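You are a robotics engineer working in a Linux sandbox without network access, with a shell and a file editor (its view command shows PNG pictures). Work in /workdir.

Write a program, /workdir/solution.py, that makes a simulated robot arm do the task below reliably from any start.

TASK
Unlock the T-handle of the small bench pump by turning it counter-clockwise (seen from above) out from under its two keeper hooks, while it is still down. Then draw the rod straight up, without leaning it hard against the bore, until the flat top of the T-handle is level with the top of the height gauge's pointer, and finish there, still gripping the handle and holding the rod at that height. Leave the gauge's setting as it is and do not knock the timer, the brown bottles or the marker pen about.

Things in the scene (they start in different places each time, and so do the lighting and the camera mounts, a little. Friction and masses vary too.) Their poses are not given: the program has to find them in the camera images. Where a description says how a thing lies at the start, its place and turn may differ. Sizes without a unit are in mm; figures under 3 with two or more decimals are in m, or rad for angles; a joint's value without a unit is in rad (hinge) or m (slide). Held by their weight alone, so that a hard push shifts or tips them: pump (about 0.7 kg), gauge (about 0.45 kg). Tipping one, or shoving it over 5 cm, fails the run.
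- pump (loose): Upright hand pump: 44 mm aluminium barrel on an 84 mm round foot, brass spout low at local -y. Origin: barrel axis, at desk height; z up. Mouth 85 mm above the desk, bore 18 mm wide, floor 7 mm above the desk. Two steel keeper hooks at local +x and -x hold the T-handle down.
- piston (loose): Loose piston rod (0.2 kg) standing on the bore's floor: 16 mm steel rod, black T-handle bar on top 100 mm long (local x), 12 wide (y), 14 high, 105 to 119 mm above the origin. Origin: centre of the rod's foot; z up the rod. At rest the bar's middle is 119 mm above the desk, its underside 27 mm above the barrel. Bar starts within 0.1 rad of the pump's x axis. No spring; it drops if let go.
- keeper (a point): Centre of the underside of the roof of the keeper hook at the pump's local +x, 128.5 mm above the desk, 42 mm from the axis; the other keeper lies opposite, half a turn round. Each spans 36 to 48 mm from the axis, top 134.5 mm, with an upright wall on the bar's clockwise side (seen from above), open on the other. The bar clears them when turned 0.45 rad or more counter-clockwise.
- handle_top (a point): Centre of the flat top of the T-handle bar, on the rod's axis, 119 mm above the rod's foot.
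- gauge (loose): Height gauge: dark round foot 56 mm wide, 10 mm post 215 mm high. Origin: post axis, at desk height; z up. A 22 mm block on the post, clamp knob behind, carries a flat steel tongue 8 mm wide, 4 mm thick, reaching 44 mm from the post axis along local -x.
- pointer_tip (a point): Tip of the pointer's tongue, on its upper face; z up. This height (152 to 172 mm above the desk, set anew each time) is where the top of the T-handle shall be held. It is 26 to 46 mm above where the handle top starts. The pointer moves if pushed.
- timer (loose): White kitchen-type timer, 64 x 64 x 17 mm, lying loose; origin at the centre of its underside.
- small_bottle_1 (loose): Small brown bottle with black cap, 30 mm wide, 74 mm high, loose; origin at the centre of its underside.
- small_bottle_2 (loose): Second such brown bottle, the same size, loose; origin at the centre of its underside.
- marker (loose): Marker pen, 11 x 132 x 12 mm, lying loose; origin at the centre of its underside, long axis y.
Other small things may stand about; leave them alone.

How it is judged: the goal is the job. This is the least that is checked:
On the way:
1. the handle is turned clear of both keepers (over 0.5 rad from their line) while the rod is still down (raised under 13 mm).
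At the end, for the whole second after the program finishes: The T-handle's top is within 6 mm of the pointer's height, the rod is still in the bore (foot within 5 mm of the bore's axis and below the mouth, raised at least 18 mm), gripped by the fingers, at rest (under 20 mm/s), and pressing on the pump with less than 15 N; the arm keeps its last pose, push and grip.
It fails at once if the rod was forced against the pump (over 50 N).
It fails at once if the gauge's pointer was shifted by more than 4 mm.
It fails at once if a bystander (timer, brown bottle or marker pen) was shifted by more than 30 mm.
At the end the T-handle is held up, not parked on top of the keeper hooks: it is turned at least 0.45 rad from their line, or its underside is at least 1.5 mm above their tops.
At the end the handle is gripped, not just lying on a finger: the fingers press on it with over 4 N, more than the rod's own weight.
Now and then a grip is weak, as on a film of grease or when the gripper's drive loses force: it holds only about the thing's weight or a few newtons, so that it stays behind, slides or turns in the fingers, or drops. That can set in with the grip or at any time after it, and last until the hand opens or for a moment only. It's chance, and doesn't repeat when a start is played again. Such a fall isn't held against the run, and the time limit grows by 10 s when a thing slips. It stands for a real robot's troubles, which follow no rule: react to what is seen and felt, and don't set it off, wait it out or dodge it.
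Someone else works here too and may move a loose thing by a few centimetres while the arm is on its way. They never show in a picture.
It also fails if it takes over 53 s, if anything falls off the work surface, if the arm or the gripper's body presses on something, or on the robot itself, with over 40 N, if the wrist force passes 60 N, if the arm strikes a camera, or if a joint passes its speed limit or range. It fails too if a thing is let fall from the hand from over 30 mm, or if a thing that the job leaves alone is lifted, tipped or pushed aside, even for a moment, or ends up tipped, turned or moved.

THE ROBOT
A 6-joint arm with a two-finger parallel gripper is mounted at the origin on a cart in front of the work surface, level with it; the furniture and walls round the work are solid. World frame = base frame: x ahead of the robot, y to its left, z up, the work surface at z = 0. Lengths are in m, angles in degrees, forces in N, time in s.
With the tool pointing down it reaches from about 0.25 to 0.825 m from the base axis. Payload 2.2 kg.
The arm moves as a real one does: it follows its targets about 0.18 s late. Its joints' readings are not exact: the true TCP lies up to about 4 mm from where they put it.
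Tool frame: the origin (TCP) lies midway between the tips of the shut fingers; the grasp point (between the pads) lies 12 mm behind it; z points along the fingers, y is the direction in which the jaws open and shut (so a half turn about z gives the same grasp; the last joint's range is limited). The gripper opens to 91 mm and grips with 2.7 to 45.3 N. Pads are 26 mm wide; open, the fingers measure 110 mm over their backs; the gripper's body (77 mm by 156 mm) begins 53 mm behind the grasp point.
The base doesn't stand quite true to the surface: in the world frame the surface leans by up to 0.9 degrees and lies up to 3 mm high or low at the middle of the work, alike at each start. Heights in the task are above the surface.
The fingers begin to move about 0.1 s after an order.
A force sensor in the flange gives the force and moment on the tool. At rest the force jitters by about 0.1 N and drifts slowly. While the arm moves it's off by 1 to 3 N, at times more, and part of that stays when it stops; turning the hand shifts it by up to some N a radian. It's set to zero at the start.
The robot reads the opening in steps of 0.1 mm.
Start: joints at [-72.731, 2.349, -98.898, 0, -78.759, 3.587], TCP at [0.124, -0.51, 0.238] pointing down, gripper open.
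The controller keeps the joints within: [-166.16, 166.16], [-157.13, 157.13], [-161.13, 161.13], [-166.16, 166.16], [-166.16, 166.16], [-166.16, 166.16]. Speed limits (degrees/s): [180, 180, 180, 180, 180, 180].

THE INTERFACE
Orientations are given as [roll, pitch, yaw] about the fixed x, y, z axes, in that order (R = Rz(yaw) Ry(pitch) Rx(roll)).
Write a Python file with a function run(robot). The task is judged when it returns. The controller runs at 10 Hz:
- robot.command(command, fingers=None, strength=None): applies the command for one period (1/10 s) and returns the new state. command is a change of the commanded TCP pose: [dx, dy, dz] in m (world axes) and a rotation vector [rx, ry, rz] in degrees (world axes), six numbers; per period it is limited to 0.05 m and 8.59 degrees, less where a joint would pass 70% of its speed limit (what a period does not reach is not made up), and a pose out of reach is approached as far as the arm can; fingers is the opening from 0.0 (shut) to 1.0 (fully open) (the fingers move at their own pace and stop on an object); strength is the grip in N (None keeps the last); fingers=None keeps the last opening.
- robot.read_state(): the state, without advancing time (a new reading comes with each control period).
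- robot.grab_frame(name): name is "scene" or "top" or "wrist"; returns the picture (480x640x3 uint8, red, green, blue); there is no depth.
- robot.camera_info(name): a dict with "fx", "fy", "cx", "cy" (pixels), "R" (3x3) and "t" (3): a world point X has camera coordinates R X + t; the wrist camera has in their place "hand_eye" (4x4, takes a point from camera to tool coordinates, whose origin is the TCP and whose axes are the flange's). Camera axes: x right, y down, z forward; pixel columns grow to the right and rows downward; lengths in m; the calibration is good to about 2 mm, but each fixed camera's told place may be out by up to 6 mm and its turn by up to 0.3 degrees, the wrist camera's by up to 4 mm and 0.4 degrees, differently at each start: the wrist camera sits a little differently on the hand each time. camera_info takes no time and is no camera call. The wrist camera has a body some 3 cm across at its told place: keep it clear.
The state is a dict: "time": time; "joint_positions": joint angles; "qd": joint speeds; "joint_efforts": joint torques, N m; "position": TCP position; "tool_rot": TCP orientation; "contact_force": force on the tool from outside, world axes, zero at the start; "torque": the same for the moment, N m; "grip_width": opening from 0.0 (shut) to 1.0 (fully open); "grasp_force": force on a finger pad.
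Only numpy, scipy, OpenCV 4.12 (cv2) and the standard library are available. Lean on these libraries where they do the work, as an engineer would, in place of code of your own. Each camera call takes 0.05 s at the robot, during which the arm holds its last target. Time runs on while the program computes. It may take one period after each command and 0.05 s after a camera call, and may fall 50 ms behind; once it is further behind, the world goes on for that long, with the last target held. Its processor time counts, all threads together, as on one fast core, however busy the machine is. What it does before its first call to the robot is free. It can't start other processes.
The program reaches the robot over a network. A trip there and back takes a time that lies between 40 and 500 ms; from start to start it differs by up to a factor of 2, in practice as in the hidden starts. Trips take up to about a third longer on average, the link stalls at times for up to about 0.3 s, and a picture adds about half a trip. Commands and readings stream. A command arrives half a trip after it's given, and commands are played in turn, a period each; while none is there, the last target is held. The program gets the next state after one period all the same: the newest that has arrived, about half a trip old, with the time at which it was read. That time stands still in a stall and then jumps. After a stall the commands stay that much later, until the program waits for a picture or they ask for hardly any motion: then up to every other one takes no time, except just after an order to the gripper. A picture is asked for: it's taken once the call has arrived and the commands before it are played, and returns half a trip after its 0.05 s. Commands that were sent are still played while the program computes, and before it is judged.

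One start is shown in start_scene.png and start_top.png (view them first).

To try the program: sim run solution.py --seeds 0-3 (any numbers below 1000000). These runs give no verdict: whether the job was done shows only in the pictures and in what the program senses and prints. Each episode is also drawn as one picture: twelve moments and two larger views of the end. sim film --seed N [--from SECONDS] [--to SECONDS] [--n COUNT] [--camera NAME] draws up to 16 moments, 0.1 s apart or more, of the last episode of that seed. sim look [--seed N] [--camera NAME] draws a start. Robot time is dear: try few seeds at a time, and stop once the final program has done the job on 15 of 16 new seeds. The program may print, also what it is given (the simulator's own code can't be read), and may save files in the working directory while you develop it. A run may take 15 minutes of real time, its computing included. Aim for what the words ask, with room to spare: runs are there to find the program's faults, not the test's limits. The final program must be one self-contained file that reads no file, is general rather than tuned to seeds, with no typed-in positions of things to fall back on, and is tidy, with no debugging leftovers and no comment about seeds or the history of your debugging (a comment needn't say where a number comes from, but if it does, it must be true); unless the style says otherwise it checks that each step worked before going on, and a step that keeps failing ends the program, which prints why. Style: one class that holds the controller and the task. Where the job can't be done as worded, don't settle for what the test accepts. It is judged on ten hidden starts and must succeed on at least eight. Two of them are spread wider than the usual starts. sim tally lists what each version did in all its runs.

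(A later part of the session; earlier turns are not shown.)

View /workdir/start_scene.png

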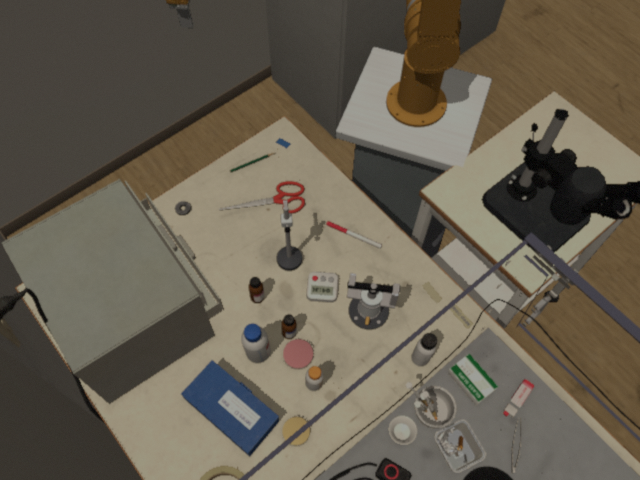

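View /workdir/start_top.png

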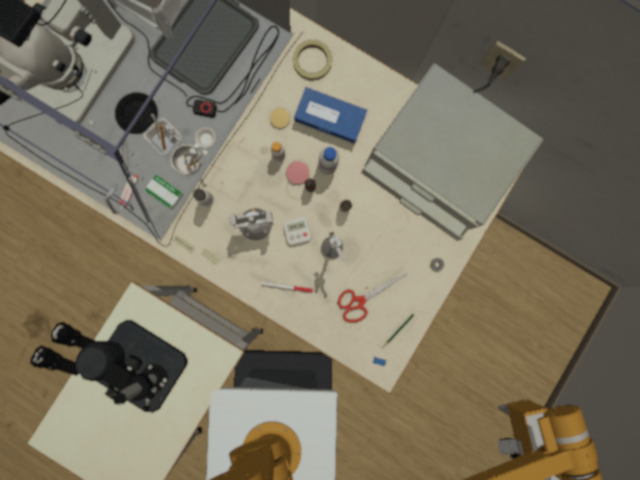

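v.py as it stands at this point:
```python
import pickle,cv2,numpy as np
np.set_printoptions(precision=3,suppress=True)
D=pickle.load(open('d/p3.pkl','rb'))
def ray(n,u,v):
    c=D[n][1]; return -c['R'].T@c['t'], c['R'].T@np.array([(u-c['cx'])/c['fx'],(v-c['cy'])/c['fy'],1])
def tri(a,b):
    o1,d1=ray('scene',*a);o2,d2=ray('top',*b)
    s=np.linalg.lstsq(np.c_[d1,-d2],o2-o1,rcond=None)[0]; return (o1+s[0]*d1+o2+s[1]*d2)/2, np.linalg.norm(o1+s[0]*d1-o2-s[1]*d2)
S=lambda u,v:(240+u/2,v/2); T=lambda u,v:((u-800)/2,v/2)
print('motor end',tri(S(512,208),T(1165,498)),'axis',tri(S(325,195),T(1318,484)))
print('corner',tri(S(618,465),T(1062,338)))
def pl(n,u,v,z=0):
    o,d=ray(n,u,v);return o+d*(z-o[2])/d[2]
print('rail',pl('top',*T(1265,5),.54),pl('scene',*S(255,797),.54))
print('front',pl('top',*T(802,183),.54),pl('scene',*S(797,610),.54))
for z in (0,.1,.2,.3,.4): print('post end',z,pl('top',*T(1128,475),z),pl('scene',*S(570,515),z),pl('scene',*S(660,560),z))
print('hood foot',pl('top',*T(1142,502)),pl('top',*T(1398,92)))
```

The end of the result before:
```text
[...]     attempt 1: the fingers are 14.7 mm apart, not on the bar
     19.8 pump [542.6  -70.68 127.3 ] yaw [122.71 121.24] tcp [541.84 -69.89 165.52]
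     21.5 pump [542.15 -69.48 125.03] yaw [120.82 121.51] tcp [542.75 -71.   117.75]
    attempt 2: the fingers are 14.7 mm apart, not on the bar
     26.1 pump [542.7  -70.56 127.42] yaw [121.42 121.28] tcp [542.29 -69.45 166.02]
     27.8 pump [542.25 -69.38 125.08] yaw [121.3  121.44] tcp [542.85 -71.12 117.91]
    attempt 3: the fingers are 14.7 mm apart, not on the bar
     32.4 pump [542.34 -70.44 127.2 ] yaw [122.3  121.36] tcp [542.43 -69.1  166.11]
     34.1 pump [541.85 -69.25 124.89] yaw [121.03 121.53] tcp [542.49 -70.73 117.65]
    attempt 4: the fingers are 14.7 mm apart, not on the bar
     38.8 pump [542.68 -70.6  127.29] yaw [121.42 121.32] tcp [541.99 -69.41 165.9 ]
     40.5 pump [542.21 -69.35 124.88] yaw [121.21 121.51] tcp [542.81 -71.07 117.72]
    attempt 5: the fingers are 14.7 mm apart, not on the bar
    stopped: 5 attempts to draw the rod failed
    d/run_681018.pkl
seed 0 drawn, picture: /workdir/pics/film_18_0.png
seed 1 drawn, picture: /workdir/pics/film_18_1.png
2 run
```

```bash
cd /workdir; cat > v.py <<'E'
import pickle,cv2,numpy as np
np.set_printoptions(precision=2,suppress=True,linewidth=200)
fr,log,calls,he=pickle.load(open('d/run_616984.pkl','rb'))
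for c,k,s in log:
    if 14.2<s['time']<19: print('%.2f'%s['time'],c[:3]*1000,k,s['position']*1000,s['contact_force'],'%.1f %.1f'%(s['grip_width']*91,s['grasp_force']))
E
python3 v.py; sim film --seed 0 --from 15.8 --to 17.3 --n 4 --camera wrist
```

```text
14.34 [ 0.01 -0.04 -1.23] {} [536.86 161.22 166.48] [ -9.08 -13.6    0.28] 42.0 0.0
14.44 [ 0.02 -0.1  -3.56] {} [536.84 161.22 166.42] [ -8.76 -13.55   0.2 ] 42.0 0.0
14.54 [ 0.03 -0.16 -5.54] {} [536.97 161.26 165.78] [ -9.02 -13.82   0.22] 42.0 0.0
14.64 [ 0.03 -0.2  -6.98] {} [537.02 161.28 163.61] [ -8.74 -14.07  -0.28] 42.0 0.0
14.74 [ 0.04 -0.23 -7.74] {} [536.95 161.25 159.51] [ -8.74 -13.97  -0.04] 42.0 0.0
14.84 [ 0.04 -0.23 -7.74] {} [536.89 161.23 153.94] [ -9.14 -13.56  -0.13] 42.0 0.0
14.94 [ 0.03 -0.2  -6.98] {} [536.82 161.2  147.06] [ -9.07 -13.95   0.06] 42.0 0.0
15.04 [ 0.03 -0.16 -5.54] {} [536.72 161.16 139.55] [ -9.44 -13.95   0.08] 42.0 0.0
15.14 [ 0.02 -0.1  -3.56] {} [536.62 161.12 132.22] [ -9.52 -13.51  -0.16] 42.0 0.0
15.24 [ 0.01 -0.04 -1.23] {} [536.56 161.09 125.81] [ -8.18 -13.3   -0.29] 42.0 0.0
15.34 [0. 0. 0.] {} [536.51 161.07 120.93] [ -9.05 -13.75  -0.69] 42.0 0.0
15.44 [0. 0. 0.] {} [536.55 160.96 118.03] [ -8.84 -13.82  -0.06] 42.0 0.0
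15.54 [0. 0. 0.] {} [536.78 160.52 116.9 ] [ -8.93 -14.04  -0.02] 42.0 0.0
15.64 [0. 0. 0.] {} [537.02 160.17 116.65] [ -8.13 -13.86  -0.18] 42.0 0.0
16.03 [-0.07 -0.15  0.  ] {} [537.12 159.71 116.42] [ -8.46 -13.38   0.04] 42.0 0.0
16.13 [-0.18 -0.36  0.  ] {} [537.11 159.69 116.4 ] [ -8.7  -13.31  -0.04] 42.0 0.0
16.23 [-0.18 -0.36  0.  ] {} [537.04 159.6  116.32] [ -8.52 -13.15   0.02] 42.0 0.0
16.33 [-0.07 -0.15  0.  ] {} [536.85 159.35 116.08] [ -9.01 -13.44   0.34] 42.0 0.0
16.40 [0. 0. 0.] {} [536.67 159.12 115.86] [ -9.24 -13.72  -0.04] 42.0 0.0
16.53 [0. 0. 0.] {} [536.37 158.73 115.5 ] [ -8.69 -13.47   0.04] 42.0 0.0
16.63 [0. 0. 0.] {} [536.28 158.61 115.39] [ -8.56 -13.46  -0.1 ] 42.0 0.0
16.73 [0. 0. 0.] {} [536.27 158.59 115.37] [ -8.54 -13.11   0.01] 42.0 0.0
16.83 [0. 0. 0.] {'fingers': 0.0, 'strength': 18.0} [536.26 158.58 115.36] [ -8.64 -13.18  -0.31] 42.0 0.0
16.93 [0. 0. 0.] {'fingers': 0.0, 'strength': 18.0} [536.62 158.49 115.39] [ -8.16 -13.84  -0.21] 42.0 0.0
17.03 [0. 0. 0.] {'fingers': 0.0, 'strength': 18.0} [536.65 158.42 115.39] [ -8.6  -13.82  -0.22] 36.0 0.0
17.13 [0. 0. 0.] {'fingers': 0.0, 'strength': 18.0} [536.65 158.42 115.39] [ -8.6  -13.72  -0.21] 25.5 0.0
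17.23 [0. 0. 0.] {'fingers': 0.0, 'strength': 18.0} [536.66 158.42 115.4 ] [ -7.95 -14.21  -0.25] 14.8 18.6
17.33 [0. 0. 0.] {'fingers': 0.0, 'strength': 18.0} [536.65 158.43 115.56] [ -8.57 -13.85  -2.71] 14.7 18.0
17.43 [0. 0. 0.] {} [536.71 158.45 115.84] [ -8.64 -14.23  -2.84] 14.7 18.0
17.53 [0. 0. 0.] {} [536.76 158.47 116.08] [ -8.78 -14.37  -3.29] 14.7 18.0
17.62 [0. 0. 0.] {'fingers': 0.46153846153846156} [536.79 158.48 116.21] [ -8.96 -14.3   -3.23] 14.7 18.0
17.73 [0. 0. 0.] {'fingers': 0.46153846153846156} [536.81 158.48 116.3 ] [ -9.03 -14.05  -3.33] 14.7 18.0
17.83 [0. 0. 0.] {'fingers': 0.46153846153846156} [536.89 158.51 116.53] [ -9.26 -13.69  -0.84] 20.7 0.0
17.93 [0. 0. 0.] {'fingers': 0.46153846153846156} [536.94 158.53 116.72] [ -8.79 -13.64  -0.41] 31.2 0.0
18.03 [0. 0. 0.] {'fingers': 0.46153846153846156} [536.95 158.53 116.74] [ -8.63 -13.79  -0.3 ] 40.1 0.0
18.13 [0.   0.   2.41] {} [536.94 158.53 116.74] [ -8.72 -13.67  -0.23] 41.7 0.0
18.23 [0.   0.   6.74] {} [536.95 158.53 116.74] [ -8.71 -13.98  -0.41] 42.0 0.0
18.33 [0.   0.   9.74] {} [537.06 158.57 117.28] [ -8.4  -14.31  -0.6 ] 42.0 0.0
18.43 [ 0.    0.   10.82] {} [535.96 158.18 119.52] [ -8.94 -13.76   0.1 ] 42.0 0.0
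18.53 [0.   0.   9.74] {} [533.25 157.2  124.51] [ -9.03 -13.67  -0.18] 42.0 0.0
18.63 [0.   0.   6.74] {} [534.31 157.59 135.06] [ -8.8  -13.26  -1.06] 42.0 0.0
18.73 [0.   0.   2.41] {} [535.81 158.13 146.66] [ -8.71 -13.24  -0.2 ] 42.0 0.0
18.83 [0. 0. 0.] {} [536.55 158.39 155.96] [ -8.84 -12.87  -0.03] 42.0 0.0
18.93 [0. 0. 0.] {} [536.81 158.49 161.63] [ -8.38 -13.53  -0.59] 42.0 0.0
picture: /workdir/pics/part_1_0.png
```

View /workdir/pics/part_1_0.png

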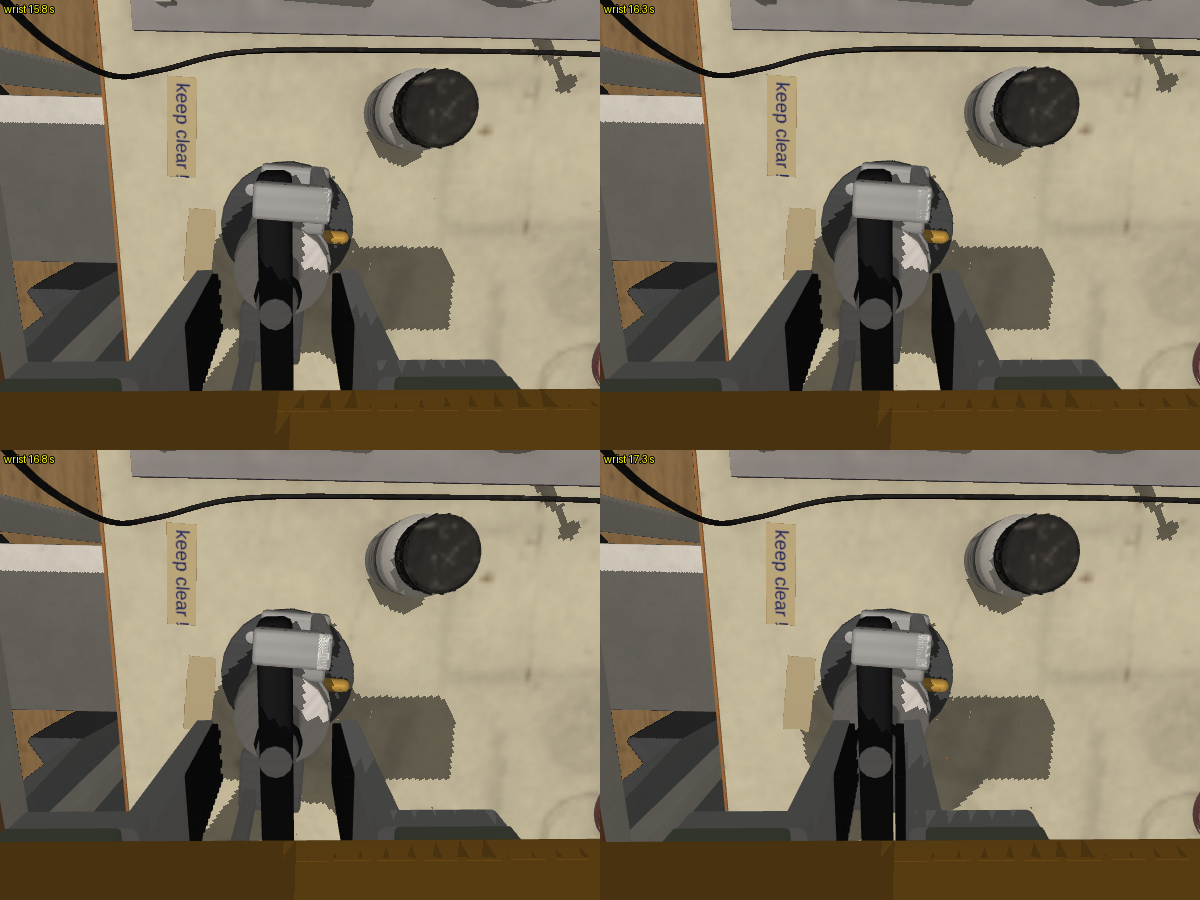

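```bash
cd /workdir; cat > exp.py <<'E'

def touch(s,xy,z0,yaw):
    s.move((*xy,z0+.005),yaw,speed=.1); s.hold(3)
    f0=np.mean([(s.hold(),s.state['contact_force'][2])[1] for _ in range(3)]); tr=[]
    for i in range(50):
        s.step(np.array([0,0,-.00025]),np.zeros(3)); tr.append((s.state['position'][2]*1000,s.state['contact_force'][2]-f0))
        if tr[-1][1]>1.5: break
    for i in range(3): s.step(np.array([0,0,.001]),np.zeros(3)); tr.append((s.state['position'][2]*1000,s.state['contact_force'][2]-f0))
    print('touch',np.array(tr[-8:]).T)
    s.move((*xy,z0+.02),yaw)
def _run(s):
    s.calibrate_wrist_camera(); ps,gs=s.survey(); G=[]
    of=s.fit
    def fit(v,parts,fo,*a):
        r=of(v,parts,fo,*a)
        if len(r[0])==7 and len(parts)>6: G.append((len(s.robot.frames),r[1].sum(),r[0]))
        return r
    s.fit=fit
    h=s.measure_pointer(gs); g=max(G,key=lambda g:g[:2])[2]
    tip=(s.gauge_frames(g)[1]@[-.040,0,0,1])[:3]; print('tip',tip*1000,g*1000)
    s.open_fingers(); s.find_handle(ps)
    top=s.pump_frames(s.pump)[1][:3,3]; yaw=s.pump[8]+s.hand_yaw
    s.move(top+(0,0,HOVER),yaw); top=s.look_at_pump(top[:2])
    for d in (4,6,8):
        s.move(top-(0,0,d/1000),yaw,speed=.08); s.hold(8,fingers=0,strength=18); print(d,s.state['position'][2]*1000,s.opening()*1000)
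        try: s.handle_in_hand(s.wrist_view(),d/1000)
        except RuntimeError as e: print(e)
        s.open_fingers()
    s.move(top+(0,0,.015),yaw); s.hold(8,fingers=0); print('shut',s.opening())
    touch(s,top[:2],top[2],yaw)
    s.move((*top[:2],.265),yaw); y2=s.wrap(g[5]+np.pi/2+np.pi/2,np.pi)-np.pi/2+0*yaw; y2=s.wrap(g[5]+np.pi/2+1.2,np.pi)-1.2
    s.move((*tip[:2],.265),y2); touch(s,tip[:2],tip[2],y2)
Dev.run=_run
E
cat solution.py tail.py exp.py > dev.py; sim run dev.py --seeds 1
```

```text
seed 1: ran (37.34 s, 0.23 s of it while the program computed)
  peaks (forces smoothed over 0.04 s; joint_speed as a share of its limit): {'wrist_N': 14.6, 'joint_speed': 0.55}
  printed:
      4.5 gauge [539.87  90.  ] 167.68
      6.7 gauge [537.98  91.02] 168.37
    tip [497.06  94.79 168.13] [ 537.98   91.02    0.03   -1.37   -6.42 6194.68  168.37]
     10.1 pump [542.47 -70.49 126.47] yaw [122.18 121.4 ] tcp [544.23 -70.4  265.85]
     12.9 pump [542.17 -70.67 126.88] yaw [122.1  121.26] tcp [542.61 -71.06 167.59]
    4 123.71017728643145 11.641064388961892
     15.4 inhand [-0.16  0.31 -3.64] -0.3 F [1.38 1.7  0.46] grip 18.0 N 11.6 mm
    6 121.55268757990378 11.758650897941303
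     17.9 inhand [-0.56  0.26 -5.35] -0.3 F [1.35 1.89 1.01] grip 18.4 N 11.8 mm
    8 119.96295824730714 12.111410424879544
     20.4 inhand [ 0.04  0.29 -8.01] -0.2 F [0.65 1.29 9.97] grip 32.0 N 12.1 mm
    shut 0.0004703460359176522
    touch [[129.97 129.72 129.47 129.35 129.32 129.29 129.26 129.26]
     [  0.28  -0.04   0.08   1.06   1.92   3.29   4.75   4.51]]
    touch [[170.71 170.48 170.21 169.96 169.91 169.88 169.86 169.86]
     [ -0.06  -0.26   0.16   0.56   1.62   2.51   3.63   4.03]]
    d/run_681018.pkl
seed 1 drawn, picture: /workdir/pics/film_19_1.png
1 run
```

```bash
cd /workdir; cat > pl.py <<'E'
import pickle,sys,numpy as np
np.set_printoptions(precision=2,suppress=True,linewidth=200)
fr,log,calls,he=pickle.load(open(sys.argv[1],'rb'))
p=fr[0][2]['position'].copy()
for c,k,s in log:
    p=p+c[:3]
    if float(sys.argv[2])<s['time']<float(sys.argv[3]): print('%.2f z%.1f'%(s['time'],p[2]*1000),c[2:6:3]*(1000,1),'err',(s['position']-p)*1000,'F',s['contact_force'],'%.1f %.1f'%(s['grip_width']*91,s['grasp_force']))
E
python3 pl.py d/run_681018.pkl 13.6 21
```

```text
13.66 z133.8 [-7.11  0.  ] err [ 0.32 -0.43 22.51] F [1.92 1.59 0.75] 42.0 0.0
13.77 z128.0 [-5.8  0. ] err [ 0.26 -0.4  21.14] F [ 2.25  1.49 -0.24] 42.0 0.0
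13.87 z124.2 [-3.78  0.  ] err [ 0.15 -0.37 17.72] F [ 1.82  1.81 -0.16] 42.0 0.0
13.97 z122.9 [-1.31  0.  ] err [ 0.03 -0.35 12.25] F [1.09 2.09 0.23] 42.0 0.0
14.07 z122.9 [0. 0.] err [-0.06 -0.35  6.73] F [1.1  1.28 0.44] 42.0 0.0
14.17 z122.9 [0. 0.] err [-0.1  -0.34  3.14] F [1.8  1.64 0.89] 42.0 0.0
14.27 z122.9 [0. 0.] err [-0.02 -0.35  1.55] F [1.5  1.55 0.26] 42.0 0.0
14.37 z122.9 [0. 0.] err [ 0.12 -0.36  1.15] F [1.   1.61 0.17] 42.0 0.0
14.47 z122.9 [0. 0.] err [ 0.19 -0.36  1.06] F [0.92 1.72 0.01] 42.0 0.0
14.56 z122.9 [0. 0.] err [ 0.18 -0.36  1.  ] F [1.06 1.81 0.15] 42.0 0.0
14.67 z122.9 [0. 0.] err [ 0.15 -0.09  0.9 ] F [1.3  1.74 0.23] 38.2 0.0
14.77 z122.9 [0. 0.] err [ 0.13 -0.09  0.85] F [1.34 1.83 0.31] 28.2 0.0
14.86 z122.9 [0. 0.] err [ 0.11 -0.09  0.83] F [1.33 1.77 0.21] 18.2 0.0
14.97 z122.9 [0. 0.] err [ 0.11 -0.09  0.82] F [1.16 1.87 0.27] 11.6 18.0
15.06 z122.9 [0. 0.] err [ 0.11 -0.09  0.82] F [1.48 1.79 0.17] 11.6 18.0
15.17 z122.9 [0. 0.] err [ 0.12 -0.09  0.82] F [1.05 1.76 0.4 ] 11.6 18.0
15.52 z122.9 [0. 0.] err [ 0.08 -0.38  0.83] F [1.44 1.91 0.38] 11.6 18.0
15.61 z122.9 [0. 0.] err [ 0.07 -0.41  0.83] F [1.34 2.02 0.49] 11.6 18.0
15.71 z122.9 [0. 0.] err [ 0.07 -0.46  0.82] F [0.92 1.71 0.11] 15.4 0.0
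15.82 z122.9 [0. 0.] err [ 0.05 -0.5   0.82] F [ 1.32  1.62 -0.09] 26.3 0.0
15.92 z122.9 [0. 0.] err [ 0.06 -0.52  0.82] F [1.15 1.89 0.17] 37.3 0.0
16.01 z122.9 [0. 0.] err [ 0.05 -0.52  0.82] F [0.96 1.57 0.14] 41.3 0.0
16.12 z122.6 [-0.29  0.  ] err [ 0.05 -0.52  1.11] F [ 0.95  1.73 -0.01] 42.0 0.0
16.21 z121.9 [-0.71  0.  ] err [ 0.05 -0.52  1.82] F [0.94 1.44 0.  ] 42.0 0.0
16.32 z121.2 [-0.71  0.  ] err [ 0.05 -0.52  2.53] F [1.02 1.88 0.18] 42.0 0.0
16.42 z120.9 [-0.29  0.  ] err [ 0.31 -0.54  2.64] F [1.19 1.72 0.21] 42.0 0.0
16.52 z120.9 [0. 0.] err [ 0.21 -0.53  1.79] F [0.84 1.68 0.2 ] 42.0 0.0
16.61 z120.9 [0. 0.] err [-0.21 -0.5   0.9 ] F [1.21 1.75 0.35] 42.0 0.0
16.72 z120.9 [0. 0.] err [-0.17 -0.5   0.65] F [1.13 1.95 0.64] 42.0 0.0
16.81 z120.9 [0. 0.] err [-0.12 -0.51  0.65] F [1.02 1.86 0.6 ] 42.0 0.0
16.92 z120.9 [0. 0.] err [-0.1  -0.51  0.65] F [1.1  1.66 0.62] 42.0 0.0
17.02 z120.9 [0. 0.] err [-0.1  -0.51  0.65] F [1.08 1.74 0.43] 42.0 0.0
17.11 z120.9 [0. 0.] err [-0.1  -0.51  0.65] F [0.97 1.57 0.73] 38.2 0.0
17.22 z120.9 [0. 0.] err [-0.1  -0.51  0.65] F [0.97 1.57 0.65] 27.3 0.0
17.32 z120.9 [0. 0.] err [-0.1  -0.51  0.65] F [1.06 1.76 0.68] 16.3 0.0
17.42 z120.9 [0. 0.] err [-0.08 -0.51  0.67] F [1.22 1.93 0.98] 11.8 18.4
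17.51 z120.9 [0. 0.] err [-0.08 -0.51  0.67] F [1.31 1.81 0.72] 11.8 18.4
17.62 z120.9 [0. 0.] err [-0.08 -0.51  0.67] F [1.25 1.86 1.  ] 11.8 18.4
17.95 z120.9 [0. 0.] err [-0.08 -0.51  0.67] F [1.26 1.9  1.12] 11.8 18.4
18.05 z120.9 [0. 0.] err [-0.08 -0.51  0.67] F [1.3  1.79 1.18] 11.8 18.4
18.15 z120.9 [0. 0.] err [-0.1  -0.51  0.65] F [1.22 1.55 0.52] 15.5 0.1
18.26 z120.9 [0. 0.] err [-0.1  -0.51  0.65] F [1.54 1.49 0.49] 26.5 0.0
18.36 z120.9 [0. 0.] err [-0.1  -0.51  0.65] F [1.28 1.66 0.47] 37.4 0.0
18.46 z120.9 [0. 0.] err [-0.1  -0.51  0.65] F [1.22 1.25 0.89] 41.4 0.0
18.55 z120.6 [-0.29  0.  ] err [-0.1  -0.51  0.94] F [1.3  1.61 0.56] 41.9 0.0
18.66 z119.9 [-0.71  0.  ] err [-0.1  -0.51  1.65] F [1.33 1.52 0.67] 42.0 0.0
18.76 z119.2 [-0.71  0.  ] err [-0.1  -0.51  2.35] F [1.32 1.2  0.58] 42.0 0.0
18.85 z118.9 [-0.29  0.  ] err [ 0.13 -0.53  2.65] F [1.87 1.59 0.76] 42.0 0.0
18.96 z118.9 [0. 0.] err [ 0.48 -0.55  2.25] F [1.73 0.92 0.45] 42.0 0.0
19.06 z118.9 [0. 0.] err [ 0.63 -0.56  1.75] F [1.36 1.12 0.16] 42.0 0.0
19.16 z118.9 [0. 0.] err [ 0.73 -0.57  1.54] F [1.28 1.02 0.31] 42.0 0.0
19.26 z118.9 [0. 0.] err [ 0.44 -0.55  1.18] F [1.62 0.79 0.08] 42.0 0.0
19.36 z118.9 [0. 0.] err [-0.07 -0.51  0.7 ] F [ 1.77  1.56 -0.1 ] 42.0 0.0
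19.45 z118.9 [0. 0.] err [-0.1  -0.51  0.68] F [2.   1.07 0.16] 42.0 0.0
19.55 z118.9 [0. 0.] err [-0.1  -0.51  0.68] F [ 1.96  1.57 -0.04] 42.0 0.0
19.65 z118.9 [0. 0.] err [-0.1  -0.51  0.68] F [ 2.11  1.38 -0.08] 38.9 0.0
19.76 z118.9 [0. 0.] err [-0.09 -0.46  0.69] F [ 1.87  1.38 -0.1 ] 28.2 0.0
19.86 z118.9 [0. 0.] err [-0.06 -0.39  0.71] F [ 1.86  1.13 -0.09] 17.3 0.0
19.96 z118.9 [0. 0.] err [-0.05 -0.31  0.71] F [1.46 1.29 0.27] 13.5 18.0
20.06 z118.9 [0. 0.] err [ 0.18 -0.61  1.06] F [ 0.03  1.53 10.03] 12.1 32.1
20.15 z118.9 [0. 0.] err [ 0.19 -0.68  1.08] F [0.36 1.21 9.86] 12.1 32.0
20.51 z118.9 [0. 0.] err [ 0.19 -0.68  1.07] F [0.7 1.4 9.9] 12.1 32.0
20.61 z118.9 [0. 0.] err [ 0.19 -0.68  1.08] F [0.39 1.37 9.91] 12.1 32.0
20.70 z118.9 [0. 0.] err [ 0.13 -0.7   1.14] F [-2.55  1.2  15.51] 15.1 7.8
20.81 z118.9 [0. 0.] err [ 0.1  -1.11  1.15] F [-2.74 -1.17 12.95] 25.8 6.7
20.91 z118.9 [0. 0.] err [ 0.13 -1.1   1.16] F [-2.67 -0.96 12.76] 36.7 6.8
```

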